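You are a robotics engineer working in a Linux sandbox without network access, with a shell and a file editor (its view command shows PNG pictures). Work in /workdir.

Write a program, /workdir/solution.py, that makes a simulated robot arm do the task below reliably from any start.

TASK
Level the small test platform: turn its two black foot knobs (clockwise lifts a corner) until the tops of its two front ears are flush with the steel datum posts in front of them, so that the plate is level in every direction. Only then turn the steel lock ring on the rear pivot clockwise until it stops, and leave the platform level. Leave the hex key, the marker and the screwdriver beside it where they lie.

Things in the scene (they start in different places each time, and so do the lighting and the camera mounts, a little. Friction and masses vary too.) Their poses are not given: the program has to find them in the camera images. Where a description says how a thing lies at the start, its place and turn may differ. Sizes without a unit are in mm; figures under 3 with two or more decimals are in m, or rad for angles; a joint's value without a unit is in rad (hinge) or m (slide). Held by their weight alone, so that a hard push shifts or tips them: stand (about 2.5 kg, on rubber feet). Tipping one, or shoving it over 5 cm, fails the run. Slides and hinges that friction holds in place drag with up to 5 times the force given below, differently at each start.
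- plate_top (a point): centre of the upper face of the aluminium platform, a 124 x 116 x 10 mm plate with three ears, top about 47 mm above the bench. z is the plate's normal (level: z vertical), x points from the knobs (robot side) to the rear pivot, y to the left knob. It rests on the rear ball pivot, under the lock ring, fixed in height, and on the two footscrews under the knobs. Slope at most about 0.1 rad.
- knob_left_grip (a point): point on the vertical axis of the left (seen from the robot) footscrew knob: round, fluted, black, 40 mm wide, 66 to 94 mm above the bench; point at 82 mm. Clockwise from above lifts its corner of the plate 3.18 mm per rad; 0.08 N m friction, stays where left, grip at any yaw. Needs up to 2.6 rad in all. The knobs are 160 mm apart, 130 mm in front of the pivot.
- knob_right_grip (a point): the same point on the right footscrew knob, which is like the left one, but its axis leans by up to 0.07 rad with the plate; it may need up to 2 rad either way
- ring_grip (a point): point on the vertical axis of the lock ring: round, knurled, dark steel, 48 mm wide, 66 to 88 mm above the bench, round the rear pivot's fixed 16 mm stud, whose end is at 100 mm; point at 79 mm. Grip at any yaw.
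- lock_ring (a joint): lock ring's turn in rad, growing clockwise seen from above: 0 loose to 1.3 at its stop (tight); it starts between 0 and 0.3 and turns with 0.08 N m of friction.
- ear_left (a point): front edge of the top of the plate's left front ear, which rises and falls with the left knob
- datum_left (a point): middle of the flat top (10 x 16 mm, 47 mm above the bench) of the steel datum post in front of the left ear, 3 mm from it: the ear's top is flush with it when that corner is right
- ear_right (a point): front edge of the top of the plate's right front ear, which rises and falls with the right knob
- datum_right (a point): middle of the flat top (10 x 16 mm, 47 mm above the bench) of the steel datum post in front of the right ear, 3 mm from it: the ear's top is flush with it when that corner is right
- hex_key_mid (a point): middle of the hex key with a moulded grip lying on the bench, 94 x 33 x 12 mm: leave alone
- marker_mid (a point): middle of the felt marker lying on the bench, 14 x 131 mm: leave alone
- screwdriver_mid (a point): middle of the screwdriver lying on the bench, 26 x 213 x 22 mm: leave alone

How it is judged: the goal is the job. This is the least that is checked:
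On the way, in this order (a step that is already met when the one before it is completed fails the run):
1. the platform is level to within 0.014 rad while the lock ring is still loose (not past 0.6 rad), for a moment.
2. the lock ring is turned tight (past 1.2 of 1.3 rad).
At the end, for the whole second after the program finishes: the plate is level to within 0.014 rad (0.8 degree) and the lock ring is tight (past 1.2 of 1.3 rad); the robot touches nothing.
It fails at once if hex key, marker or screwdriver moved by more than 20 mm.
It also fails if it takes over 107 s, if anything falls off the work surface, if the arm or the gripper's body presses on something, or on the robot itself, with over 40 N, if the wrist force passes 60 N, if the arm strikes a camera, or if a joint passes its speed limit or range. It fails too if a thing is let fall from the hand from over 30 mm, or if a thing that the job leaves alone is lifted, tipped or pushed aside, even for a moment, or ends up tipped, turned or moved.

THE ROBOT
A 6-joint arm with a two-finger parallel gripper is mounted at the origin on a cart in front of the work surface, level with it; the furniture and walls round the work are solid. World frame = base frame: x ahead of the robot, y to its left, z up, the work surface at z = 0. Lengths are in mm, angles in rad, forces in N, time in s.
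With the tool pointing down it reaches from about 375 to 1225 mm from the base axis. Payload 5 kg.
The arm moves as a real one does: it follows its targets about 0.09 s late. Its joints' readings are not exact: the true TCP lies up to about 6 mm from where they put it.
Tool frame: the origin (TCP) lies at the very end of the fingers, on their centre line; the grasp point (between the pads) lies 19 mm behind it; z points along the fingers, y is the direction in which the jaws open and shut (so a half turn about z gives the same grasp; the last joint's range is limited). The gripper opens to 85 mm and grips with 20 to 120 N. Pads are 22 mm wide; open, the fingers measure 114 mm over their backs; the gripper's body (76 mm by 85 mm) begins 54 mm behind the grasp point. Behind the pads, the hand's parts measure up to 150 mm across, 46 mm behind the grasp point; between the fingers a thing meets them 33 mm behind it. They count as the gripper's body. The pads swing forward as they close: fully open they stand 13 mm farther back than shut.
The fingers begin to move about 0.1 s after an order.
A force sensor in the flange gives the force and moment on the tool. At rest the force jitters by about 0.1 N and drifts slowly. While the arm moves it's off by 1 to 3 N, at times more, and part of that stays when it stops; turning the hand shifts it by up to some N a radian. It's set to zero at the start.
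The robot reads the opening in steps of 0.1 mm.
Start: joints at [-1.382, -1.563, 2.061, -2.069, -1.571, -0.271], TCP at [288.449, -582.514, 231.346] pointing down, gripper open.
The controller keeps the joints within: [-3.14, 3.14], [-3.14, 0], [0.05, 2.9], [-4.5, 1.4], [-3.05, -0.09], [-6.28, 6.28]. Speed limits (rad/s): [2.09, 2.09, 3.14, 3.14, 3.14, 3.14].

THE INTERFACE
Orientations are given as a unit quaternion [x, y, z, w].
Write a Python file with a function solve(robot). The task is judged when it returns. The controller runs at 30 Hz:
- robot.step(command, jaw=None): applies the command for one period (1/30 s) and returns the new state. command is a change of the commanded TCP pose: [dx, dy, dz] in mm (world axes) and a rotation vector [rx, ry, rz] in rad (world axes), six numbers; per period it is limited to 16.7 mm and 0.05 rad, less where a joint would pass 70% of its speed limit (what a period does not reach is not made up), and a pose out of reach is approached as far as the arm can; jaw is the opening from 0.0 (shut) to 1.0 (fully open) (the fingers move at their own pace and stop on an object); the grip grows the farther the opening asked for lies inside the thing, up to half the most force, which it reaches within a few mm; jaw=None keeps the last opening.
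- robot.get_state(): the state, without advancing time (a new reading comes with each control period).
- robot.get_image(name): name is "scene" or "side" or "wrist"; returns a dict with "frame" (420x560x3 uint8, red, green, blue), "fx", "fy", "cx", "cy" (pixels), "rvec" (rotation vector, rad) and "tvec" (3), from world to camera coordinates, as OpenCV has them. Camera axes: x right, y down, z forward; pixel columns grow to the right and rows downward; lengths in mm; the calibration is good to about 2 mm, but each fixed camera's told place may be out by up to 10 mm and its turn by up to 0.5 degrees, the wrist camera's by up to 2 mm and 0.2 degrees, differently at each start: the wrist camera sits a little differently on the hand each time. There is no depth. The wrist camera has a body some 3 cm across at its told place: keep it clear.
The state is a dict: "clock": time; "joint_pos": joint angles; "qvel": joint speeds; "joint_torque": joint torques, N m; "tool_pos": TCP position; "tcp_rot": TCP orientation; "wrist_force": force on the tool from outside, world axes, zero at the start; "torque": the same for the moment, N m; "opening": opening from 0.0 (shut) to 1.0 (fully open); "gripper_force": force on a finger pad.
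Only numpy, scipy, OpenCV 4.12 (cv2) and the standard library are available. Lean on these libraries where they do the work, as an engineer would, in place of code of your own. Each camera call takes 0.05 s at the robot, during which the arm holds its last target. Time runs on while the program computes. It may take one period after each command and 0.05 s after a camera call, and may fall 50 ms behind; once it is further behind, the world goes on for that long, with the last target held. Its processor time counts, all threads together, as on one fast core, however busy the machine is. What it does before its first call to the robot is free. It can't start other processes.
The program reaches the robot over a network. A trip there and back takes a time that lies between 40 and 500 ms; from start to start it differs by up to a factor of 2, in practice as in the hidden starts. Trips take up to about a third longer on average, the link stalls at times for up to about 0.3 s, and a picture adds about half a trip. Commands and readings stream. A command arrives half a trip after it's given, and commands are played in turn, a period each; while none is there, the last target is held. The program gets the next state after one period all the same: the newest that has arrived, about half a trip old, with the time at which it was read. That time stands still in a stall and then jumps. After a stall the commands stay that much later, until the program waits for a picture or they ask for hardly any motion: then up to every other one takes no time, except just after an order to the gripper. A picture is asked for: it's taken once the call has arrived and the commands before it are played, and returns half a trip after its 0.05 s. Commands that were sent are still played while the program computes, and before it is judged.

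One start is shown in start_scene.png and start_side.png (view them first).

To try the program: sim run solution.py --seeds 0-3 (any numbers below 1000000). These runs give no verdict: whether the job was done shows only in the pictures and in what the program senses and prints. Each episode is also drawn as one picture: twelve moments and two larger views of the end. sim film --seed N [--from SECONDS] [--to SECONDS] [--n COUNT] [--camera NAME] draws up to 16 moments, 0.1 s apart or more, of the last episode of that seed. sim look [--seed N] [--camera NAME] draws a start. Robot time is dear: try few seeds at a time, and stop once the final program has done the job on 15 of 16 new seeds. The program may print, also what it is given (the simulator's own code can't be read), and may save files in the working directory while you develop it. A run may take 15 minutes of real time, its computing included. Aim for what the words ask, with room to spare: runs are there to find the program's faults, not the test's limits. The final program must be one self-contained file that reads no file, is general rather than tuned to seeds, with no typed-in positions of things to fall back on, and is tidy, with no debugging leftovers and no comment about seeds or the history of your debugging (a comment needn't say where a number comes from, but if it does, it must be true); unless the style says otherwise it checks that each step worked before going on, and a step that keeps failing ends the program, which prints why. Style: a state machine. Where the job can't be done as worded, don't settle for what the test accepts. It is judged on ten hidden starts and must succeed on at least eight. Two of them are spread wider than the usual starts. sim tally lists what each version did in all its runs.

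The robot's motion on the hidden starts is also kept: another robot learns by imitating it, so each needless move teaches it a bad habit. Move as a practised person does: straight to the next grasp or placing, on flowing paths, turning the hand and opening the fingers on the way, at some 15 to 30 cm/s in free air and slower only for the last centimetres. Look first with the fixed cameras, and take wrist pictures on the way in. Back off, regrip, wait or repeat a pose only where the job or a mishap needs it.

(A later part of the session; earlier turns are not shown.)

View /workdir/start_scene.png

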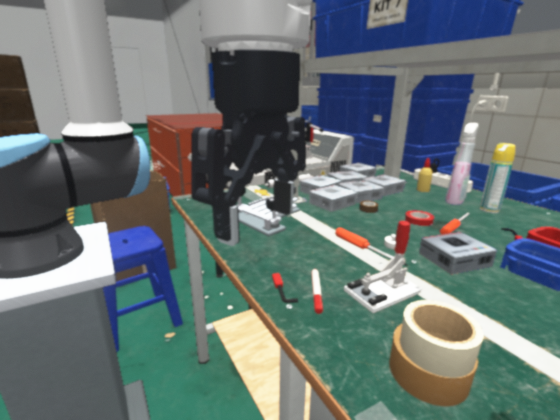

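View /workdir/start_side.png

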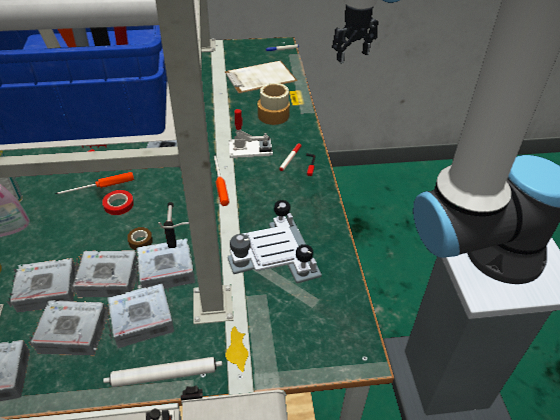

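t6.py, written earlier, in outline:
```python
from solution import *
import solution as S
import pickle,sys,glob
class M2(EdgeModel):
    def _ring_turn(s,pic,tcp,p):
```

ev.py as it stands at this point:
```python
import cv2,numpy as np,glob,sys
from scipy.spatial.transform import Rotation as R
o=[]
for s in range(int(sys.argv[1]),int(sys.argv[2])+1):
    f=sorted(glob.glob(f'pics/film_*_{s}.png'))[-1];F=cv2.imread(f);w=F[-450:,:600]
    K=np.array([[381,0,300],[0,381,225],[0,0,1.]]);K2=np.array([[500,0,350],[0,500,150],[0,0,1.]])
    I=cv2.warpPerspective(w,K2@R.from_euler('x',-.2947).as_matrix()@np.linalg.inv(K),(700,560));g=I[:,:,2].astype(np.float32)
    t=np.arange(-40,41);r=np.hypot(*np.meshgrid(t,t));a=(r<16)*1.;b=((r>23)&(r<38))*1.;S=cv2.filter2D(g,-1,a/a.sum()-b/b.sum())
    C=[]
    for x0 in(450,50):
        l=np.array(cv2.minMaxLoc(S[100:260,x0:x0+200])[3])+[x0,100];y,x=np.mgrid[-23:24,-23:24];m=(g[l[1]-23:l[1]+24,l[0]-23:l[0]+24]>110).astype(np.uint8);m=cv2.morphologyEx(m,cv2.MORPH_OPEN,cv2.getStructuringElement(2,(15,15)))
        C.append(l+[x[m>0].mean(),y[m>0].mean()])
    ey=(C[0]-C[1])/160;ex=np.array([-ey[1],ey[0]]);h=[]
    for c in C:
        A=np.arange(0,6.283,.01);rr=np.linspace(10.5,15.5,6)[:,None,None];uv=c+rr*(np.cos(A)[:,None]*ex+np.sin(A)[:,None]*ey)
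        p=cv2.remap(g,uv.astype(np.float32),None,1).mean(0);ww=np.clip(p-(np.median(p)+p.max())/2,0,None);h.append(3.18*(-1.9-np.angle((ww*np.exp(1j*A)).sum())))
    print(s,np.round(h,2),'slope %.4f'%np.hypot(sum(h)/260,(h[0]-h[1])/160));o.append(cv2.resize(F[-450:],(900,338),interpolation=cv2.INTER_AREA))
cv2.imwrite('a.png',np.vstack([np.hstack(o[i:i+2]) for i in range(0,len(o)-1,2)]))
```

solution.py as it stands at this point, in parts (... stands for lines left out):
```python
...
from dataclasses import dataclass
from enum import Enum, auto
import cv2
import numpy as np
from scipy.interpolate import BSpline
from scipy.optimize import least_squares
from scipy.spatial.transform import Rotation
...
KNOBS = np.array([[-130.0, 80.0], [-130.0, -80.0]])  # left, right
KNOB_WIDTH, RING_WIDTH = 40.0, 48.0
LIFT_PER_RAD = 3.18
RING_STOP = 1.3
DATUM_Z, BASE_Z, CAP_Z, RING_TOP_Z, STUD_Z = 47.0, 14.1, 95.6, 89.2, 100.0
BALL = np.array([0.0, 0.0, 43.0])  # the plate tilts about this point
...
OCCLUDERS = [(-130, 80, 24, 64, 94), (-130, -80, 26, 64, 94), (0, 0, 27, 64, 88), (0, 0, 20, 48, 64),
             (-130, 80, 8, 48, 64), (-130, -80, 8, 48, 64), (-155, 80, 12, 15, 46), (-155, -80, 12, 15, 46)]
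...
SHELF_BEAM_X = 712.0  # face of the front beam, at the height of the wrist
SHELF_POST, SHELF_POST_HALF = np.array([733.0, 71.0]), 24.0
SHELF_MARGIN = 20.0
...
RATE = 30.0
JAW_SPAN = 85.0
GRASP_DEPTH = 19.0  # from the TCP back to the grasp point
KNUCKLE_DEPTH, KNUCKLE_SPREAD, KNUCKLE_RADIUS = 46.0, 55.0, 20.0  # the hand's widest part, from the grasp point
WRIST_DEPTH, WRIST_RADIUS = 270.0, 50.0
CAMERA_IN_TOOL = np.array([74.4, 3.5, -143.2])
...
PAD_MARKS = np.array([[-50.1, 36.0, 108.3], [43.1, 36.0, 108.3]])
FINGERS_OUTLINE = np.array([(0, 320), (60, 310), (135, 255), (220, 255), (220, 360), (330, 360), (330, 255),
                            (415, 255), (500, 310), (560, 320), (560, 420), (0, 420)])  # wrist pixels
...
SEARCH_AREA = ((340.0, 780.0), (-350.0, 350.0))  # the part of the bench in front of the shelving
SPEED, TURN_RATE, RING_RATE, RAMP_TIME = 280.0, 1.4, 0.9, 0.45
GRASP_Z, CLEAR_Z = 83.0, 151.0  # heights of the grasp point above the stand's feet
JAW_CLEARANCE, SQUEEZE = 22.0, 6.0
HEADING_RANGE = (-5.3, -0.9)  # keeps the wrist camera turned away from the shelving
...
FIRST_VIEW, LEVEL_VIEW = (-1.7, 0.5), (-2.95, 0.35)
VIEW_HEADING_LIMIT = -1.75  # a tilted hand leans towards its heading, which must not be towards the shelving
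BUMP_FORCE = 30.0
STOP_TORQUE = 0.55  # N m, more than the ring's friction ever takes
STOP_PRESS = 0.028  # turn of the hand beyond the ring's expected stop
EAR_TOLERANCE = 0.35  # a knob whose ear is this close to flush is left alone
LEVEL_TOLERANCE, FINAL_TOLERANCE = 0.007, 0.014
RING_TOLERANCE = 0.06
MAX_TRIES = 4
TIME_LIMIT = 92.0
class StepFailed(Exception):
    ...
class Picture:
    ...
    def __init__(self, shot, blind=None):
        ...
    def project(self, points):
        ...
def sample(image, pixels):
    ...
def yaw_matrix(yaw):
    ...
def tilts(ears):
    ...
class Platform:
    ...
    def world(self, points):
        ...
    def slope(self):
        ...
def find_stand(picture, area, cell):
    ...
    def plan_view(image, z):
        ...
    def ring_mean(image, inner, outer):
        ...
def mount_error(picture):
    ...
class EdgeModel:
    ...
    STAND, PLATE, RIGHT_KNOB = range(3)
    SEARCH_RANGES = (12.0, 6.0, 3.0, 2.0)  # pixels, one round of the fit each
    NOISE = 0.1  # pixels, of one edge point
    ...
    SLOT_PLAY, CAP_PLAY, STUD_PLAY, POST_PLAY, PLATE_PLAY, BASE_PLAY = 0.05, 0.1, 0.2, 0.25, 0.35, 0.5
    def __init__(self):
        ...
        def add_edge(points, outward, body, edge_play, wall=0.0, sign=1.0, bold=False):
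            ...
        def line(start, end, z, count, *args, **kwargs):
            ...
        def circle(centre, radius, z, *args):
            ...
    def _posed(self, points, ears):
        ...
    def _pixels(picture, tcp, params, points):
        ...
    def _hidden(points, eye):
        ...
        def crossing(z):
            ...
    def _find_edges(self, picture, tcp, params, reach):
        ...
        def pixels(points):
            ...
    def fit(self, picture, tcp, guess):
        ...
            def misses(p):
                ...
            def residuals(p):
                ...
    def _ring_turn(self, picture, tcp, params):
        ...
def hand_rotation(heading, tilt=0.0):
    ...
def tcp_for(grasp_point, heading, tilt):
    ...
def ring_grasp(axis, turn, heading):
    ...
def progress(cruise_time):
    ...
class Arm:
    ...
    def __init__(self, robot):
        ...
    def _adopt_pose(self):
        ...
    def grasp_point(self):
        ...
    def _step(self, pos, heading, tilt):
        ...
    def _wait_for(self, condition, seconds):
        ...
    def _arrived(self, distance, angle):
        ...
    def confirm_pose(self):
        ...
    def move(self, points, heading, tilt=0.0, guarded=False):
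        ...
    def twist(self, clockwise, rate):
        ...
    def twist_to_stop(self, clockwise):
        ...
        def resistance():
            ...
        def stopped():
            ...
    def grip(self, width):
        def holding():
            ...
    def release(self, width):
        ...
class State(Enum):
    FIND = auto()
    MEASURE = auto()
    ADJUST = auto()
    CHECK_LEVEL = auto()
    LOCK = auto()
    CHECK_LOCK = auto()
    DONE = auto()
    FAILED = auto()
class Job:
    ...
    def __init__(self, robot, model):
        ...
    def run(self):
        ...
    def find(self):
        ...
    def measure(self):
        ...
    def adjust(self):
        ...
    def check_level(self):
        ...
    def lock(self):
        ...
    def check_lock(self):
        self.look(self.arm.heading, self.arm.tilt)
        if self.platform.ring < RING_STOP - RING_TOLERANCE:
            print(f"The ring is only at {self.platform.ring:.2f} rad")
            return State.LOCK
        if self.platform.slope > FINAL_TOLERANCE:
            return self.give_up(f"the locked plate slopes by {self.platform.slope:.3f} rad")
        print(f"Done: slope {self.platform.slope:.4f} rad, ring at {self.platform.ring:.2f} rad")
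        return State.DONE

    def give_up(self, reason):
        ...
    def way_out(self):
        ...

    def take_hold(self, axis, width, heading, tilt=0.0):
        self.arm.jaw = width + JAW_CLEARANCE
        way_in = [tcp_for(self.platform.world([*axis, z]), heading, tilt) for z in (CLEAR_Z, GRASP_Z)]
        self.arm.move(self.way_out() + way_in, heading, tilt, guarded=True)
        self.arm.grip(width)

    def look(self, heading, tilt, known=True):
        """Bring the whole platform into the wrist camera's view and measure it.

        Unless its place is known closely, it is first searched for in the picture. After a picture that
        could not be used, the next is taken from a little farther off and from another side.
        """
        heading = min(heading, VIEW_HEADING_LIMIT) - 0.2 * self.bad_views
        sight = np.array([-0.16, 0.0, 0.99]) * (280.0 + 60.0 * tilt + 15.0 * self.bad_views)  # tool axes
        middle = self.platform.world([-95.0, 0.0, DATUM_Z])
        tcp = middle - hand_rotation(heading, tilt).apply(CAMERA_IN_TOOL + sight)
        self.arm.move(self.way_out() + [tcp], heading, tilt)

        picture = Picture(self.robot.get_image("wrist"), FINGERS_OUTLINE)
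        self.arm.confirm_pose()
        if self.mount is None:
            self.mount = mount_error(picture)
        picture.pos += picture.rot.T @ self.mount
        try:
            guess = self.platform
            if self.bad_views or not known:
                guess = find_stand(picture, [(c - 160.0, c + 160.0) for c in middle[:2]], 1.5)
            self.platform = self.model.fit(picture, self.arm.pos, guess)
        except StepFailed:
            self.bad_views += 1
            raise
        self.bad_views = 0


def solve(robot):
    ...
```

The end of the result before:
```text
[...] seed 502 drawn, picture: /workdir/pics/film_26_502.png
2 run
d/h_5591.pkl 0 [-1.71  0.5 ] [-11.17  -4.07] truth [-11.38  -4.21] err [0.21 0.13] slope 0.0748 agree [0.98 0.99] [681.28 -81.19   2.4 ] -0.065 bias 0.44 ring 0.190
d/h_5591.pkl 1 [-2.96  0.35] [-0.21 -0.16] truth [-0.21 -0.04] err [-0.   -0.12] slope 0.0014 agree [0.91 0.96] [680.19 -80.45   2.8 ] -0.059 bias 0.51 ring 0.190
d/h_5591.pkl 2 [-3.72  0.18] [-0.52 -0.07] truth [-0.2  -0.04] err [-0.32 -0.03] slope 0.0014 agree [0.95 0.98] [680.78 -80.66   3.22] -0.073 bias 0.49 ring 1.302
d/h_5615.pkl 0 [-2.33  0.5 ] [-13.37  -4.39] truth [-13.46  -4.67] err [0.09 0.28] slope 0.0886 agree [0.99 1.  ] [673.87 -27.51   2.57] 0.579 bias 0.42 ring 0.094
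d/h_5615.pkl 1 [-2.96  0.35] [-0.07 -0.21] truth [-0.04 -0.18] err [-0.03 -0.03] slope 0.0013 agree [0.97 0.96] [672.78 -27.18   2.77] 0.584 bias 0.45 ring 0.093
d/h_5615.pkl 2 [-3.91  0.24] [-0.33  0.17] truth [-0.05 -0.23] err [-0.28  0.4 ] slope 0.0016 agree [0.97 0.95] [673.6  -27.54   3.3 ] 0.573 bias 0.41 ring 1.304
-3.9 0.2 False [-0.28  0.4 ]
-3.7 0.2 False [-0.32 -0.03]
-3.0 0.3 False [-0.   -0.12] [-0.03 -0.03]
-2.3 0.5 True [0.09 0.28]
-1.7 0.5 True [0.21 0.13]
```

```bash
cd /workdir; python3 - <<'E'
from solution import *
import pickle
I=[pickle.load(open(f'd/{f}.pkl','rb'))['w'][-1]['frame'][:,:,::-1] for f in('h_5591','h_5615')]
cv2.imwrite('a.png',np.hstack(I))
d=pickle.load(open('d/h_5615.pkl','rb'))
for c,j,s in d['log'][-125:-25:4]: print(round(s['clock'],2),round(j*85),round(-Rotation.from_quat(s['tcp_rot']).inv().apply(s['torque'])[2],2),s['wrist_force'].round(1))
Rc=np.array([[-2.4e-04,1,2.3e-04],[-9.5688e-01,-1.6e-04,-2.9048e-01],[-2.9048e-01,-2.9e-04,9.5688e-01]])
for t in (0,.28):
  for b in np.arange(-3.1,-4.7,-.25):
    H=hand_rotation(b,t);c=np.array([-95,0,47])-H.apply(np.array([-.16,0,.99])*(280+60*t))
    q=H.inv().apply(np.array([[-4.5,16.4,89],[0,0,100],[-130,80,96],[-130,-80,96]])-c)@Rc.T;print(t,round(b,2),(q[:,:2]/q[:,2:]*355.6+[280,206]).round().tolist())
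E
```

View /workdir/a.png

```text
15.4 70 -0.0 [0.5 0.9 0.8]
15.53 70 -0.02 [-0.3  1.   1.2]
15.67 70 -0.02 [1.5 0.8 0.7]
15.8 70 -0.01 [ 0.7  0.6 -1. ]
15.93 42 -0.02 [0.4 0.7 0. ]
16.07 42 -0.02 [0.4 0.6 0.5]
16.2 42 -0.02 [ 5.1 -2.9  2.5]
16.33 42 0.28 [-3.   0.3 10. ]
16.47 42 0.37 [-2.8  0.5 10.1]
16.6 42 0.36 [-3.9  0.2 10.2]
16.73 42 0.37 [-4.8  1.4 11.2]
16.87 42 0.36 [-6.4  1.6 12.1]
17.0 42 0.34 [-6.7  2.4 13.6]
17.13 42 0.36 [-8.2  3.5 14.6]
17.27 42 0.32 [-9.9  5.5 15.2]
17.4 42 0.33 [-9.2  6.1 18.1]
17.53 42 0.34 [-7.1  6.1 16.3]
17.67 42 0.32 [-5.7  8.  16.4]
17.8 42 0.31 [-4.3  8.3 15.7]
17.93 42 0.3 [-4.2  9.4 15.2]
18.07 42 0.28 [-2.9  9.  14.9]
18.2 70 0.89 [0.8 2.8 9.8]
18.33 70 0.87 [1.  3.1 9.8]
18.47 70 -0.04 [1.2 0.4 0.6]
18.6 70 -0.04 [1.9 0.5 0.7]
0 -3.1 [[297.0, 289.0], [275.0, 302.0], [410.0, 120.0], [153.0, 109.0]]
0 -3.35 [[327.0, 282.0], [308.0, 299.0], [397.0, 88.0], [146.0, 143.0]]
0 -3.6 [[355.0, 268.0], [339.0, 290.0], [374.0, 59.0], [147.0, 176.0]]
0 -3.85 [[380.0, 248.0], [369.0, 273.0], [345.0, 38.0], [156.0, 207.0]]
0 -4.1 [[399.0, 222.0], [394.0, 250.0], [310.0, 25.0], [172.0, 235.0]]
0 -4.35 [[412.0, 192.0], [413.0, 221.0], [273.0, 22.0], [193.0, 258.0]]
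0 -4.6 [[418.0, 159.0], [426.0, 187.0], [236.0, 29.0], [219.0, 275.0]]
0.28 -3.1 [[295.0, 274.0], [275.0, 287.0], [402.0, 146.0], [160.0, 137.0]]
0.28 -3.35 [[321.0, 269.0], [303.0, 285.0], [392.0, 118.0], [156.0, 165.0]]
0.28 -3.6 [[345.0, 259.0], [330.0, 278.0], [372.0, 93.0], [159.0, 192.0]]
0.28 -3.85 [[367.0, 245.0], [356.0, 267.0], [344.0, 72.0], [169.0, 217.0]]
0.28 -4.1 [[386.0, 225.0], [379.0, 250.0], [310.0, 60.0], [185.0, 238.0]]
0.28 -4.35 [[400.0, 202.0], [398.0, 229.0], [273.0, 57.0], [205.0, 254.0]]
0.28 -4.6 [[407.0, 175.0], [411.0, 203.0], [236.0, 64.0], [227.0, 266.0]]
```

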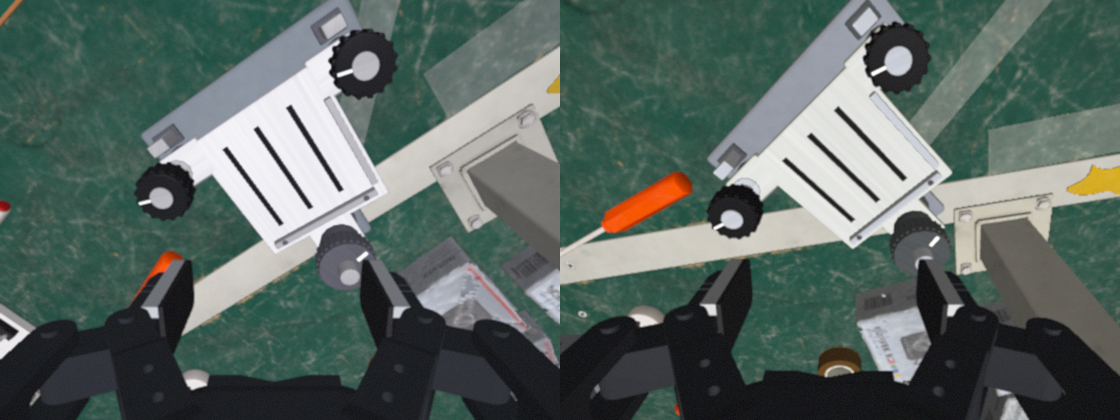

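```bash
cd /workdir; python3 - <<'E'
s=open('solution.py').read()
def rep(a,b):
    global s
    assert a in s,a
    s=s.replace(a,b)
rep("def look(self, heading, tilt, known=True):","def look(self, heading, tilt, aim=-95.0, distance=280.0, known=True):")
rep("(280.0 + 60.0 * tilt","(distance + 60.0 * tilt")
rep("self.platform.world([-95.0, 0.0, DATUM_Z])","self.platform.world([aim, 0.0, DATUM_Z])")
rep("self.look(self.arm.heading, self.arm.tilt)","self.look(self.arm.heading, self.arm.tilt, aim=-75.0, distance=305.0)  # shows the ring clear of the fingers")
rep('''        Unless its place is known closely, it is first searched for in the picture. After a picture that
        could not be used, the next is taken from a little farther off and from another side.
''','''        The camera looks at the plate's centre line at x = aim. Unless the platform's place is known closely,
        it is first searched for in the picture. After a picture that could not be used, the next is taken
        from a little farther off and from another side.
''')
open('solution.py','w').write(s)
from solution import *
Rc=np.array([[-2.4e-04,1,2.3e-04],[-9.5688e-01,-1.6e-04,-2.9048e-01],[-2.9048e-01,-2.9e-04,9.5688e-01]])
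for t in (0,):
  for b in np.arange(-2.85,-4.7,-.25):
    H=hand_rotation(b,t);c=np.array([-75,0,47])-H.apply(np.array([-.16,0,.99])*(305+60*t))
    q=H.inv().apply(np.array([[-4.5,16.4,89],[0,0,100],[-130,80,96],[-130,-80,96]])-c)@Rc.T;print(t,round(b,2),(q[:,:2]/q[:,2:]*355.6+[280,206]).round().tolist())
E
awk 'length>120' solution.py; md5sum solution.py
cat > ev.py <<'E'
# development check: knob pointers in the film's last wrist view, plate pose from the three bright discs
import cv2,numpy as np,glob,sys,itertools
from solution import *
K=np.array([[381,0,300],[0,381,225],[0,0,1.]]);o=[]
for s in range(int(sys.argv[1]),int(sys.argv[2])+1):
    F=cv2.imread(max(glob.glob(f'pics/film_*_{s}.png'),key=lambda f:int(f.split('_')[1])));w=F[-450:,:600];best=None
    from t6 import M
    for t in (0,.1,.2,.3):
      for b in (-3.,-3.4,-3.8,-4.2):
        Rc=np.array([[0,1,0],[-.95688,0,-.29048],[-.29048,0,.95688]]);H=hand_rotation(b,t);c=np.array([-75,0,47])-H.apply(np.array([-.16,0,.99])*(305+60*t));Rw=Rc@H.inv().as_matrix()
        P=Picture(dict(frame=w[:,:,::-1].copy(),fx=381,fy=381,cx=299.5,cy=224.5,rvec=Rotation.from_matrix(Rw).as_rotvec(),tvec=-Rw@c),(FINGERS_OUTLINE*600/560).astype(int))
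        try: p=M.fit(P,c-H.apply(CAMERA_IN_TOOL),find_stand(P,((-260,100),(-180,180)),1.5))
        except StepFailed: continue
        q=np.hypot(*M.p[6:8])
        if best is None or q<best[0]: best=(q,3.18*(-1.9-np.array(M.ptr)),p.ring)
    if best: h=best[1];print(s,np.round(h,2),'slope %.4f ring %.2f'%(np.hypot(sum(h)/260,(h[0]-h[1])/160),best[2]))
    else: print(s,'no fit')
    o.append(cv2.resize(F[-450:],(900,338),interpolation=cv2.INTER_AREA))
cv2.imwrite('a.png',np.vstack([np.hstack(o[i:i+2]) for i in range(0,len(o)-1,2)]))
E
sim run solution.py --seeds 600-607 | grep -v drawn; python3 ev.py 600 607
```

View /workdir/a.png

```text
0 -2.85 [[274.0, 256.0], [252.0, 262.0], [413.0, 127.0], [188.0, 55.0]]
0 -3.1 [[297.0, 255.0], [276.0, 266.0], [401.0, 94.0], [165.0, 83.0]]
0 -3.35 [[319.0, 249.0], [300.0, 264.0], [381.0, 64.0], [150.0, 116.0]]
0 -3.6 [[339.0, 238.0], [324.0, 257.0], [353.0, 40.0], [145.0, 149.0]]
0 -3.85 [[355.0, 222.0], [345.0, 244.0], [319.0, 25.0], [148.0, 183.0]]
0 -4.1 [[368.0, 202.0], [362.0, 227.0], [282.0, 19.0], [158.0, 214.0]]
0 -4.35 [[376.0, 180.0], [376.0, 206.0], [244.0, 24.0], [176.0, 240.0]]
0 -4.6 [[378.0, 156.0], [384.0, 181.0], [210.0, 39.0], [199.0, 262.0]]
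c68160873703d9f8123971e943c5ded4  solution.py
seed 600: ran (15.79 s)
  peaks (forces smoothed over 0.04 s; joint_speed as a share of its limit): {'wrist_N': 19.1, 'joint_speed': 0.55}
  printed:
    Done: slope 0.0074 rad, ring at 1.30 rad
seed 601: ran (23.97 s, 0.05 s of it while the program computed)
  peaks (forces smoothed over 0.04 s; joint_speed as a share of its limit): {'wrist_N': 16.65, 'joint_speed': 0.5}
  printed:
    Done: slope 0.0043 rad, ring at 1.30 rad
seed 602: ran (21.27 s, 0.05 s of it while the program computed)
  peaks (forces smoothed over 0.04 s; joint_speed as a share of its limit): {'wrist_N': 14.54, 'joint_speed': 0.57}
  printed:
    Done: slope 0.0031 rad, ring at 1.31 rad
seed 603: ran (16.99 s, 0.05 s of it while the program computed)
  peaks (forces smoothed over 0.04 s; joint_speed as a share of its limit): {'wrist_N': 16.39, 'joint_speed': 0.56}
  printed:
    Done: slope 0.0067 rad, ring at 1.30 rad
seed 604: ran (20.66 s, 0.05 s of it while the program computed)
  peaks (forces smoothed over 0.04 s; joint_speed as a share of its limit): {'wrist_N': 15.71, 'joint_speed': 0.53}
  printed:
    Done: slope 0.0042 rad, ring at 1.30 rad
seed 605: ran (22.32 s, 0.05 s of it while the program computed)
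  peaks (forces smoothed over 0.04 s; joint_speed as a share of its limit): {'wrist_N': 14.54, 'joint_speed': 0.53}
  printed:
    Done: slope 0.0025 rad, ring at 1.30 rad
seed 606: ran (23.95 s, 0.05 s of it while the program computed)
  peaks (forces smoothed over 0.04 s; joint_speed as a share of its limit): {'wrist_N': 21.02, 'joint_speed': 0.5}
  printed:
    Done: slope 0.0010 rad, ring at 1.30 rad
seed 607: ran (22.31 s, 0.05 s of it while the program computed)
  peaks (forces smoothed over 0.04 s; joint_speed as a share of its limit): {'wrist_N': 14.92, 'joint_speed': 0.55}
  printed:
    Done: slope 0.0024 rad, ring at 1.30 rad
8 run
600 [-0.02 -0.15] slope 0.0010 ring 1.29
601 [-0.15 -0.23] slope 0.0015 ring 1.29
602 [-0.49 -0.27] slope 0.0032 ring 1.30
603 [-0.72 -0.39] slope 0.0047 ring 1.29
604 [-0.03 -0.31] slope 0.0022 ring 1.30
605 [-0.24 -0.24] slope 0.0018 ring 1.29
606 [-0.33 -0.24] slope 0.0023 ring 1.30
607 [-0.05 -0.4 ] slope 0.0028 ring 1.30
```

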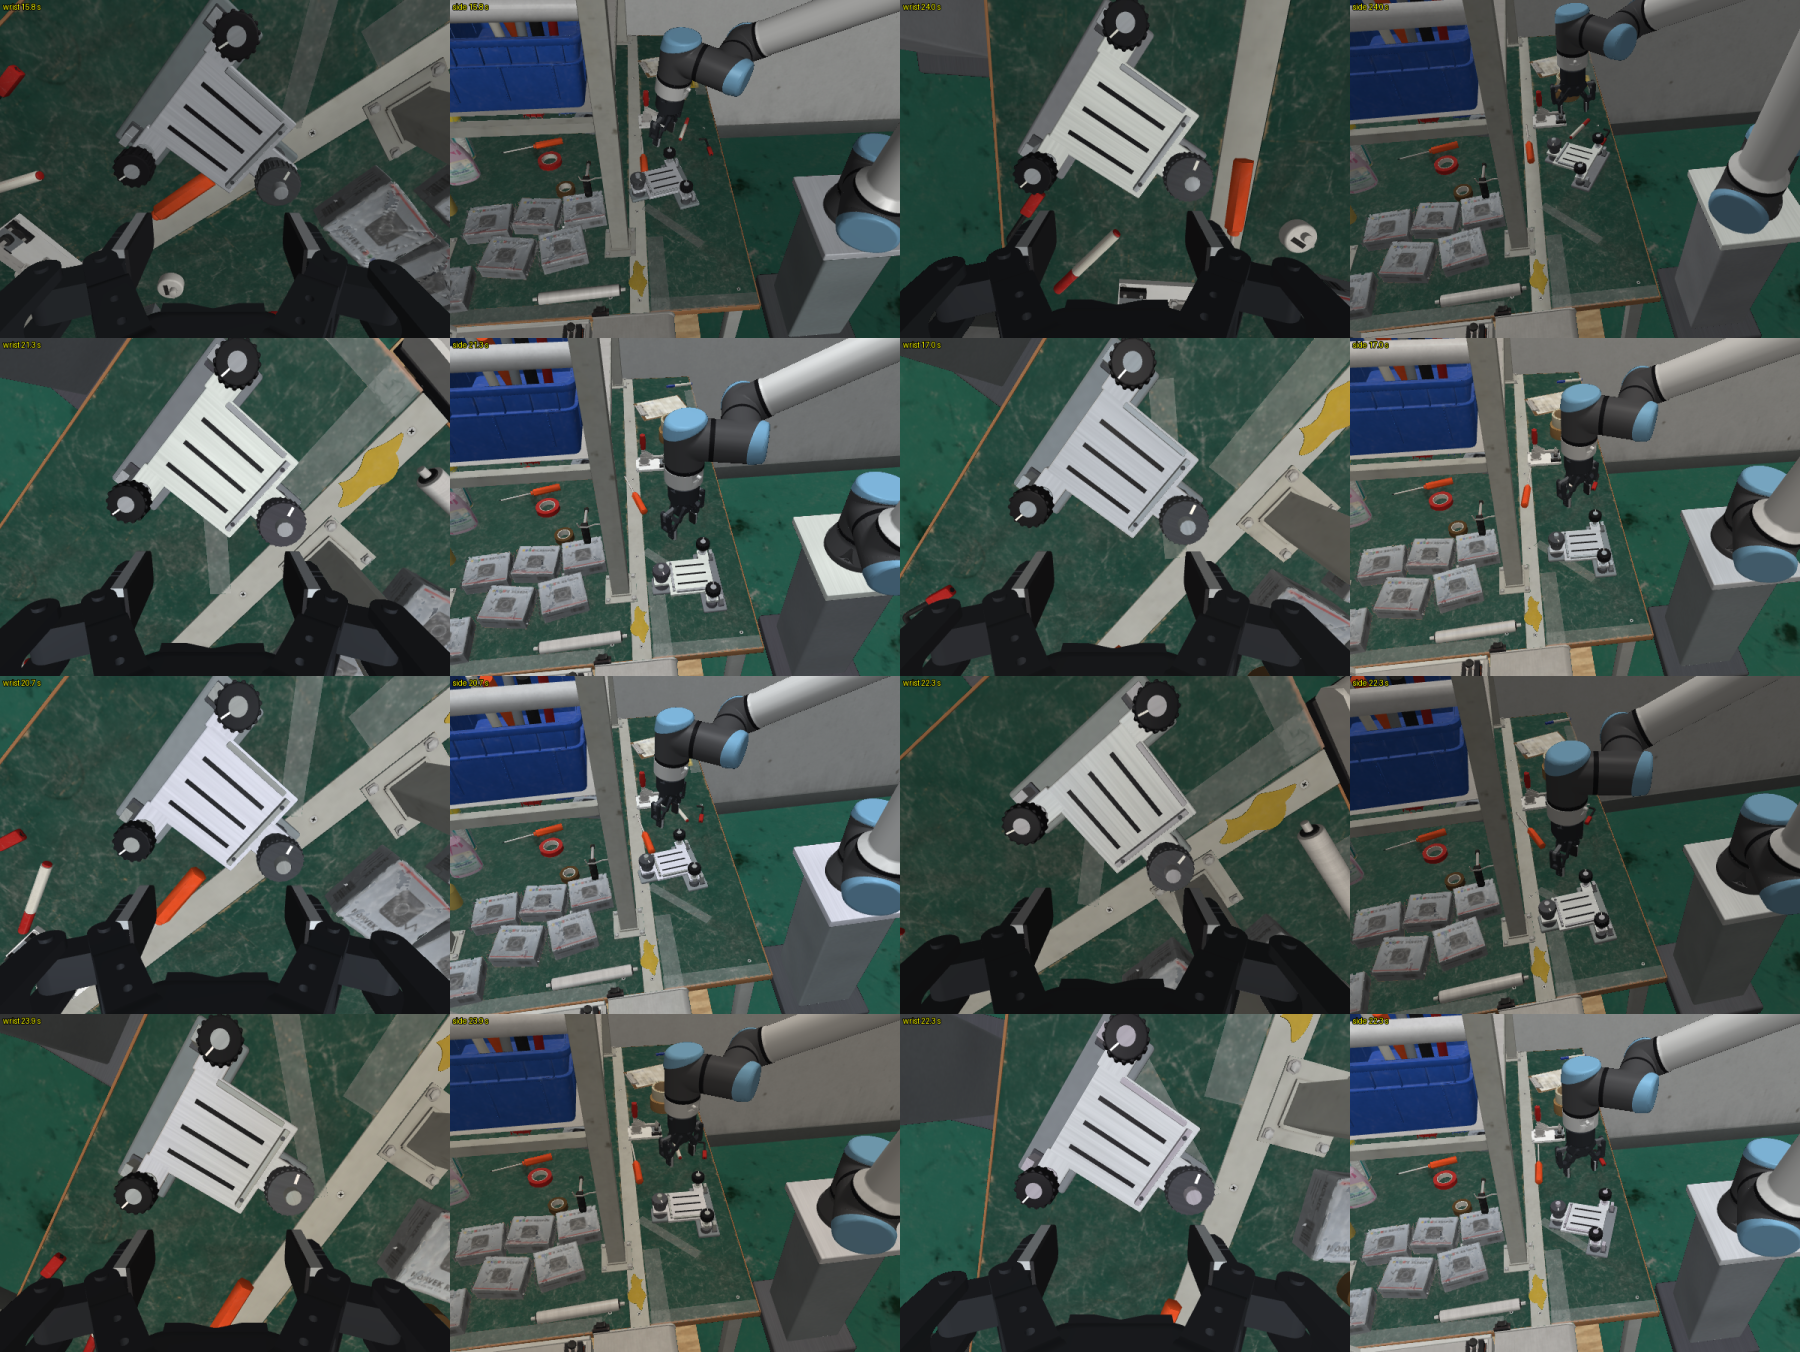

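```bash
cd /workdir; sim run solution.py --seeds 608-615 | grep -v drawn; python3 ev.py 608 615; md5sum solution.py; sim tally; sed -n '/^# =* Motion/,$p' solution.py
```

View /workdir/a.png

```text
seed 608: ran (17.87 s, 0.06 s of it while the program computed)
  peaks (forces smoothed over 0.04 s; joint_speed as a share of its limit): {'wrist_N': 16.03, 'joint_speed': 0.49}
  printed:
    Done: slope 0.0036 rad, ring at 1.31 rad
seed 609: ran (23.22 s, 0.05 s of it while the program computed)
  peaks (forces smoothed over 0.04 s; joint_speed as a share of its limit): {'wrist_N': 16.79, 'joint_speed': 0.51}
  printed:
    Done: slope 0.0069 rad, ring at 1.30 rad
seed 610: ran (22.93 s, 0.05 s of it while the program computed)
  peaks (forces smoothed over 0.04 s; joint_speed as a share of its limit): {'wrist_N': 16.61, 'joint_speed': 0.52}
  printed:
    Done: slope 0.0006 rad, ring at 1.30 rad
seed 611: ran (19.48 s, 0.06 s of it while the program computed)
  peaks (forces smoothed over 0.04 s; joint_speed as a share of its limit): {'wrist_N': 14.46, 'joint_speed': 0.6}
  printed:
    Done: slope 0.0020 rad, ring at 1.31 rad
seed 612: ran (21.82 s)
  peaks (forces smoothed over 0.04 s; joint_speed as a share of its limit): {'wrist_N': 16.87, 'joint_speed': 0.54}
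  printed:
    Done: slope 0.0021 rad, ring at 1.31 rad
seed 613: ran (16.09 s, 0.06 s of it while the program computed)
  peaks (forces smoothed over 0.04 s; joint_speed as a share of its limit): {'wrist_N': 15.44, 'joint_speed': 0.58}
  printed:
    Done: slope 0.0040 rad, ring at 1.31 rad
seed 614: ran (22.63 s, 0.05 s of it while the program computed)
  peaks (forces smoothed over 0.04 s; joint_speed as a share of its limit): {'wrist_N': 17.46, 'joint_speed': 0.49}
  printed:
    Done: slope 0.0051 rad, ring at 1.30 rad
seed 615: ran (19.27 s, 0.06 s of it while the program computed)
  peaks (forces smoothed over 0.04 s; joint_speed as a share of its limit): {'wrist_N': 14.37, 'joint_speed': 0.59}
  printed:
    Done: slope 0.0039 rad, ring at 1.30 rad
8 run
608 [ 0.09 -0.29] slope 0.0025 ring 1.30
609 [-0.24 -0.56] slope 0.0036 ring 1.29
610 [ 0.02 -0.21] slope 0.0016 ring 1.30
611 [-0.22 -0.12] slope 0.0015 ring 1.29
612 [-0.07 -0.26] slope 0.0017 ring 1.30
613 [-0.22 -0.2 ] slope 0.0016 ring 1.30
614 [-0.14 -0.  ] slope 0.0010 ring 1.30
615 [-0.05 -0.11] slope 0.0007 ring 1.29
c68160873703d9f8123971e943c5ded4  solution.py
version 1, p0.py: 3 runs, on seeds 0-1,502; peak wrist force 0 N, highest fall 0 mm, largest shift of a thing to be left alone 0 mm
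version 2, p1.py: 1 runs, on seeds 4; peak wrist force 4 N, highest fall 0 mm, largest shift of a thing to be left alone 0 mm
version 3, dev.py: 1 runs, on seeds 4; peak wrist force 17 N, highest fall 0 mm, largest shift of a thing to be left alone 0 mm
version 4, dev.py: 2 runs, on seeds 4-5; peak wrist force 18 N, highest fall 0 mm, largest shift of a thing to be left alone 0 mm
version 5, dev.py: 2 runs, on seeds 6-7; peak wrist force 13 N, highest fall 0 mm, largest shift of a thing to be left alone 0 mm
version 6, dev.py: 4 runs, on seeds 102,112,116,130; peak wrist force 19 N, highest fall 0 mm, largest shift of a thing to be left alone 0 mm
version 7, dev.py: 1 runs, on seeds 101; peak wrist force 17 N, highest fall 0 mm, largest shift of a thing to be left alone 0 mm
version 8, dev.py: 2 runs, on seeds 127,138; peak wrist force 14 N, highest fall 0 mm, largest shift of a thing to be left alone 0 mm
version 9, solution.py: 8 runs, on seeds 500-507; peak wrist force 18 N, highest fall 0 mm, largest shift of a thing to be left alone 0 mm
version 10, dev.py: 2 runs, on seeds 121,502; peak wrist force 21 N, highest fall 0 mm, largest shift of a thing to be left alone 0 mm
version 11, solution.py as it stands: 16 runs, on seeds 600-615; peak wrist force 21 N, highest fall 0 mm, largest shift of a thing to be left alone 0 mm
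# ======================================== Motion ========================================

def hand_rotation(heading, tilt=0.0):
    """Tool pointing down; a tilt swings the fingers away from the camera's side."""
    return Rotation.from_euler("xyz", [np.pi, tilt, heading])


def tcp_for(grasp_point, heading, tilt):
    return grasp_point + hand_rotation(heading, tilt).apply([0.0, 0.0, GRASP_DEPTH])


def ring_grasp(axis, turn, heading):
    """Starting heading and tilt with which the whole turn of the ring clears the shelving.

    A tilt about the jaws' line leaves the pads flat on the ring and leans the wrist away from the beam.
    Of the grasps with room enough, the most upright and the nearest to the present heading is taken.
    """
    start, tilt = (a.reshape(-1, 1) for a in np.meshgrid(np.linspace(-3.6, -1.4, 45), np.linspace(0.0, 0.3, 16)))
    sweep = start - np.linspace(0.0, turn, 14)
    lean = np.dstack([np.cos(sweep), np.sin(sweep)]) * np.sin(tilt)[..., None]
    across = np.dstack([-np.sin(sweep), np.cos(sweep)])
    room = SHELF_BEAM_X - (axis[0] + WRIST_DEPTH * lean[..., 0] + WRIST_RADIUS)
    for side in (-1.0, 1.0):
        knuckle = axis[:2] + KNUCKLE_DEPTH * lean + side * KNUCKLE_SPREAD * across
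        gap = np.clip(np.abs(knuckle - SHELF_POST) - SHELF_POST_HALF, 0.0, None)
        room = np.minimum(room, np.linalg.norm(gap, axis=2) - KNUCKLE_RADIUS)
    shortfall = np.clip(SHELF_MARGIN - room.min(1, keepdims=True), 0.0, None)
    best = np.argmin(shortfall + 20.0 * tilt + np.abs(start - heading))
    return start[best, 0], tilt[best, 0]


def progress(cruise_time):
    """Share of a move done after each period, for a move that would take cruise_time at full speed."""
    ramp = min(RAMP_TIME, np.sqrt(RAMP_TIME * cruise_time))
    duration = max(cruise_time, ramp) + ramp
    count = max(int(np.ceil(duration * RATE)), 2)
    t = (np.arange(count) + 0.5) / count * duration
    speed = 1.0 - np.cos(np.pi * np.clip(np.minimum(t, duration - t) / max(ramp, 1e-6), 1e-3, 1.0))
    return np.cumsum(speed) / speed.sum()


class Arm:
    """Streams smooth motions to the robot and keeps track of the commanded pose."""

    def __init__(self, robot):
        self.robot = robot
        self.state = robot.get_state()
        self.jaw = JAW_SPAN
        self._adopt_pose()

    def _adopt_pose(self):
        self.pos = np.array(self.state["tool_pos"], float)
        self.rot = Rotation.from_quat(self.state["tcp_rot"])
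        x_axis = self.rot.apply([1.0, 0.0, 0.0])
        self.heading = np.arctan2(x_axis[1], x_axis[0]) % (-2 * np.pi)
        self.tilt = -np.arcsin(x_axis[2])

    @property
    def grasp_point(self):
        return self.pos - self.rot.apply([0.0, 0.0, GRASP_DEPTH])

    def _step(self, pos, heading, tilt):
        rot = hand_rotation(heading, tilt)
        command = np.concatenate([pos - self.pos, (rot * self.rot.inv()).as_rotvec()])
        self.state = self.robot.step(command, jaw=self.jaw / JAW_SPAN)
        self.pos, self.rot, self.heading, self.tilt = pos, rot, heading, tilt

    def _wait_for(self, condition, seconds):
        """Hold still until the condition is met; False if the time runs out first."""
        for _ in range(round(seconds * RATE)):
            if condition():
                return True
            self._step(self.pos, self.heading, self.tilt)
        return False

    def _arrived(self, distance, angle):
        turn_left = (Rotation.from_quat(self.state["tcp_rot"]) * self.rot.inv()).magnitude()
        return np.linalg.norm(self.state["tool_pos"] - self.pos) < distance and turn_left < angle

    def confirm_pose(self):
        """Check that the arm is where it was sent; if it fell short, go on from where it is."""
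        self.state = self.robot.get_state()
        if not self._wait_for(lambda: self._arrived(2.0, 0.02), 1.5):
            self._adopt_pose()

    def move(self, points, heading, tilt=0.0, guarded=False):
        """One flowing curve that bends towards each of the points and ends on the last."""
        controls = np.vstack([self.pos, *points])
        degree = min(2, len(points))
        knots = np.concatenate([[0.0] * degree, np.linspace(0, 1, len(controls) - degree + 1), [1.0] * degree])
        curve = BSpline(knots, controls, degree)(np.linspace(0, 1, 200))
        arc = np.concatenate([[0.0], np.cumsum(np.linalg.norm(np.diff(curve, axis=0), axis=1))])
        start, change = np.array([self.heading, self.tilt]), np.array([heading - self.heading, tilt - self.tilt])
        for share in progress(max(arc[-1] / SPEED, np.linalg.norm(change) / TURN_RATE)):
            pos = np.array([np.interp(share * arc[-1], arc, axis) for axis in curve.T])
            self._step(pos, *(start + share * change))
            if guarded and self.state["gripper_force"] < 1.0 and self.state["wrist_force"][2] > BUMP_FORCE:
                raise StepFailed("the hand came down on something")

    def twist(self, clockwise, rate):
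        """Turn the hand about the vertical through its grasp point."""
        start, pivot = self.heading, self.grasp_point
        for share in progress(abs(clockwise) / rate):
            heading = start - share * clockwise
            self._step(tcp_for(pivot, heading, self.tilt), heading, self.tilt)

    def twist_to_stop(self, clockwise):
        """Turn to a stop that is expected after this angle, and a little more until it is felt."""
        def resistance():
            return -Rotation.from_quat(self.state["tcp_rot"]).inv().apply(self.state["torque"])[2]

        def stopped():
            return resistance() - at_rest > STOP_TORQUE

        at_rest = resistance()
        for angle in (clockwise + STOP_PRESS, *[STOP_PRESS] * MAX_TRIES):
            self.twist(angle, RING_RATE)
            self._wait_for(lambda: stopped() or self._arrived(3.0, 0.002), 1.5)
            if stopped():
                return
        raise StepFailed("no stop was felt")

    def grip(self, width):
        def holding():
            return self.state["gripper_force"] > 20.0 and self.state["opening"] * JAW_SPAN < width + 3.0

        self.jaw = width - SQUEEZE
        if not self._wait_for(holding, 2.5):
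            raise StepFailed(f"the fingers found nothing {width:.0f} mm wide")

    def release(self, width):
        self.jaw = max(self.jaw, width + JAW_CLEARANCE)
        for _ in range(8):  # until the pads have left the thing
            self._step(self.pos, self.heading, self.tilt)


# ======================================== The job ========================================

class State(Enum):
    FIND = auto()
    MEASURE = auto()
    ADJUST = auto()
    CHECK_LEVEL = auto()
    LOCK = auto()
    CHECK_LOCK = auto()
    DONE = auto()
    FAILED = auto()


class Job:
    """The state machine: each state's method does its step and returns the next state."""

    def __init__(self, robot, model):
        self.robot, self.model = robot, model
        self.arm = Arm(robot)
        self.platform = None
        self.mount = None  # the wrist camera's mounting error, from its first picture
        self.bad_views = 0

    def run(self):
        # For each state: its step, and the state to go on with if the step fails.
        table = {State.FIND: (self.find, State.FIND),
                 State.MEASURE: (self.measure, State.FIND),
                 State.ADJUST: (self.adjust, State.CHECK_LEVEL),
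                 State.CHECK_LEVEL: (self.check_level, State.CHECK_LEVEL),
                 State.LOCK: (self.lock, State.CHECK_LOCK),
                 State.CHECK_LOCK: (self.check_lock, State.CHECK_LOCK)}
        tries = dict.fromkeys(table, 0)
        state = State.FIND
        while state in table:
            step, fallback = table[state]
            tries[state] += 1
            if tries[state] > MAX_TRIES:
                state = self.give_up(f"{state.name} was tried {MAX_TRIES} times without getting further")
            elif self.arm.state["clock"] > TIME_LIMIT:
                state = self.give_up(f"no time is left for {state.name}")
            else:
                try:
                    state = step()
                except StepFailed as failure:
                    print(f"{state.name} failed: {failure}")
                    self.arm.release(RING_WIDTH)
                    state = fallback

    # ---- States ----
    def find(self):
        self.platform = find_stand(Picture(self.robot.get_image("side")), SEARCH_AREA, 2.0)
        return State.MEASURE

    def measure(self):
        self.look(self.platform.yaw + FIRST_VIEW[0], FIRST_VIEW[1], known=False)
        return State.ADJUST

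    def adjust(self):
        """Turn each knob by what its ear lacks, the left one first because that sets the right one upright."""
        turns = [(knob, -ear / LIFT_PER_RAD) for knob, ear in zip(KNOBS, self.platform.ears)
                 if abs(ear) > EAR_TOLERANCE]
        for done, (knob, turn) in enumerate(turns):
            # The moves still to come share the job of winding the wrist back.
            wind_back = self.platform.yaw + LEVEL_VIEW[0] - self.arm.heading + sum(t for _, t in turns[done:])
            heading = self.arm.heading + wind_back / (len(turns) - done + 1)
            heading = np.clip(heading, HEADING_RANGE[0] + max(turn, 0.0), HEADING_RANGE[1] + min(turn, 0.0))
            self.take_hold(knob, KNOB_WIDTH, heading)
            self.arm.twist(turn, TURN_RATE)
            self.arm.release(KNOB_WIDTH)
        self.platform.ears = np.zeros(2)
        return State.CHECK_LEVEL

    def check_level(self):
        self.look(self.platform.yaw + LEVEL_VIEW[0], LEVEL_VIEW[1])
        if self.platform.slope < LEVEL_TOLERANCE:
            return State.LOCK
        print(f"The plate still slopes by {self.platform.slope:.3f} rad")
        return State.ADJUST

    def lock(self):
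        turn = max(RING_STOP - self.platform.ring, 0.0)
        self.take_hold(np.zeros(2), RING_WIDTH, *ring_grasp(self.platform.origin, turn, self.arm.heading))
        self.arm.twist_to_stop(turn)
        self.arm.release(RING_WIDTH)
        return State.CHECK_LOCK

    def check_lock(self):
        self.look(self.arm.heading, self.arm.tilt, aim=-75.0, distance=305.0)  # shows the ring clear of the fingers
        if self.platform.ring < RING_STOP - RING_TOLERANCE:
            print(f"The ring is only at {self.platform.ring:.2f} rad")
            return State.LOCK
        if self.platform.slope > FINAL_TOLERANCE:
            return self.give_up(f"the locked plate slopes by {self.platform.slope:.3f} rad")
        print(f"Done: slope {self.platform.slope:.4f} rad, ring at {self.platform.ring:.2f} rad")
        return State.DONE

    def give_up(self, reason):
        print(f"Giving up: {reason}")
        if self.platform is not None and self.way_out():
            self.arm.move(self.way_out(), self.arm.heading, self.arm.tilt)
        return State.FAILED

    # ---- Shared steps ----
    def way_out(self):
        """The point to head for first if the fingers are still round a knob or the ring."""
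        rise = self.platform.origin[2] + CLEAR_Z - self.arm.grasp_point[2]
        return [self.arm.pos + [0.0, 0.0, rise]] if rise > 20.0 else []

    def take_hold(self, axis, width, heading, tilt=0.0):
        self.arm.jaw = width + JAW_CLEARANCE
        way_in = [tcp_for(self.platform.world([*axis, z]), heading, tilt) for z in (CLEAR_Z, GRASP_Z)]
        self.arm.move(self.way_out() + way_in, heading, tilt, guarded=True)
        self.arm.grip(width)

    def look(self, heading, tilt, aim=-95.0, distance=280.0, known=True):
        """Bring the whole platform into the wrist camera's view and measure it.

        The camera looks at the plate's centre line at x = aim. Unless the platform's place is known closely,
        it is first searched for in the picture. After a picture that could not be used, the next is taken
        from a little farther off and from another side.
        """
        heading = min(heading, VIEW_HEADING_LIMIT) - 0.2 * self.bad_views
        sight = np.array([-0.16, 0.0, 0.99]) * (distance + 60.0 * tilt + 15.0 * self.bad_views)  # tool axes
        middle = self.platform.world([aim, 0.0, DATUM_Z])
        tcp = middle - hand_rotation(heading, tilt).apply(CAMERA_IN_TOOL + sight)
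        self.arm.move(self.way_out() + [tcp], heading, tilt)

        picture = Picture(self.robot.get_image("wrist"), FINGERS_OUTLINE)
        self.arm.confirm_pose()
        if self.mount is None:
            self.mount = mount_error(picture)
        picture.pos += picture.rot.T @ self.mount
        try:
            guess = self.platform
            if self.bad_views or not known:
                guess = find_stand(picture, [(c - 160.0, c + 160.0) for c in middle[:2]], 1.5)
            self.platform = self.model.fit(picture, self.arm.pos, guess)
        except StepFailed:
            self.bad_views += 1
            raise
        self.bad_views = 0


def solve(robot):
    Job(robot, EdgeModel()).run()
```

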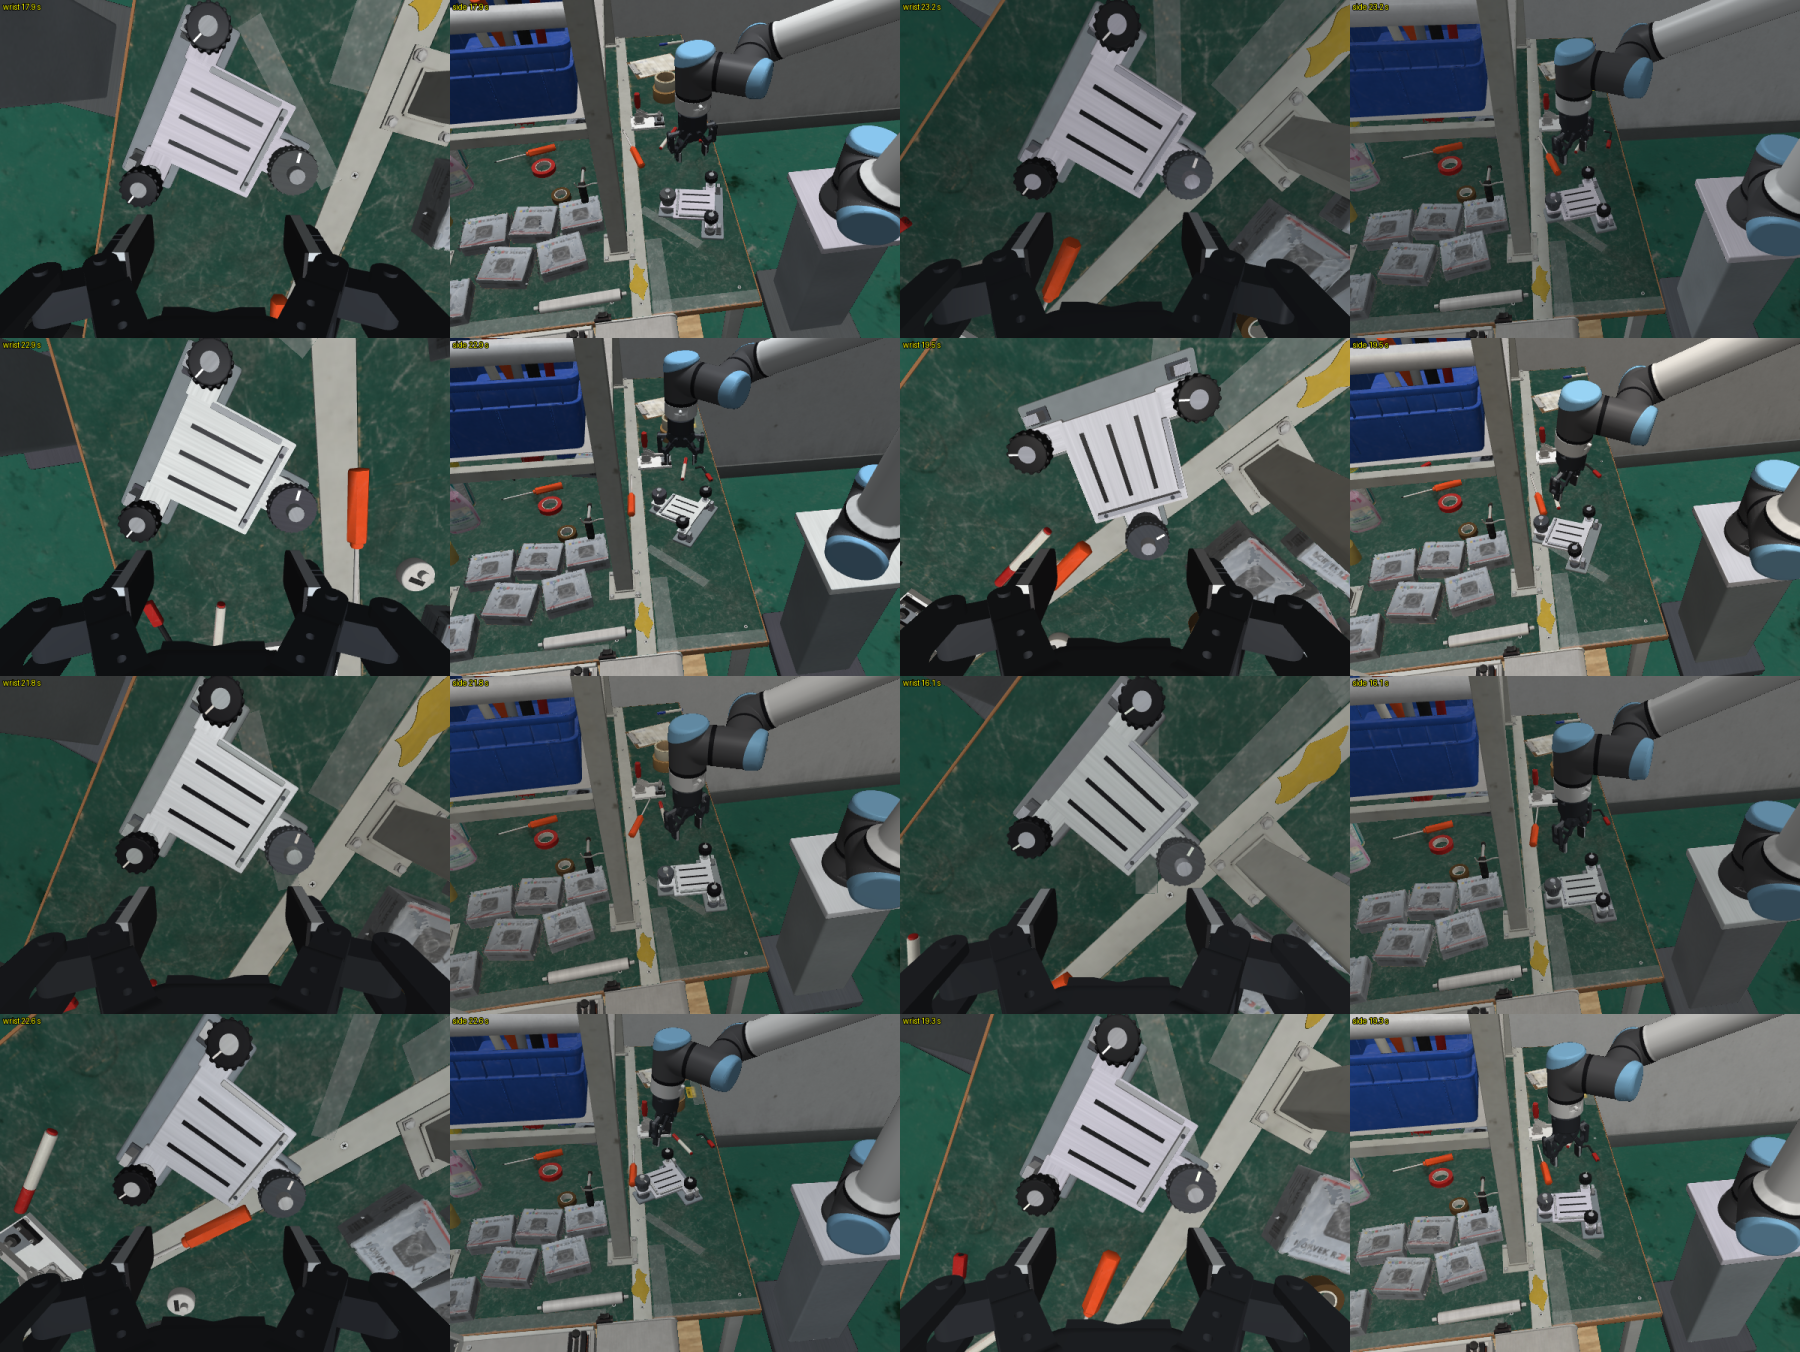

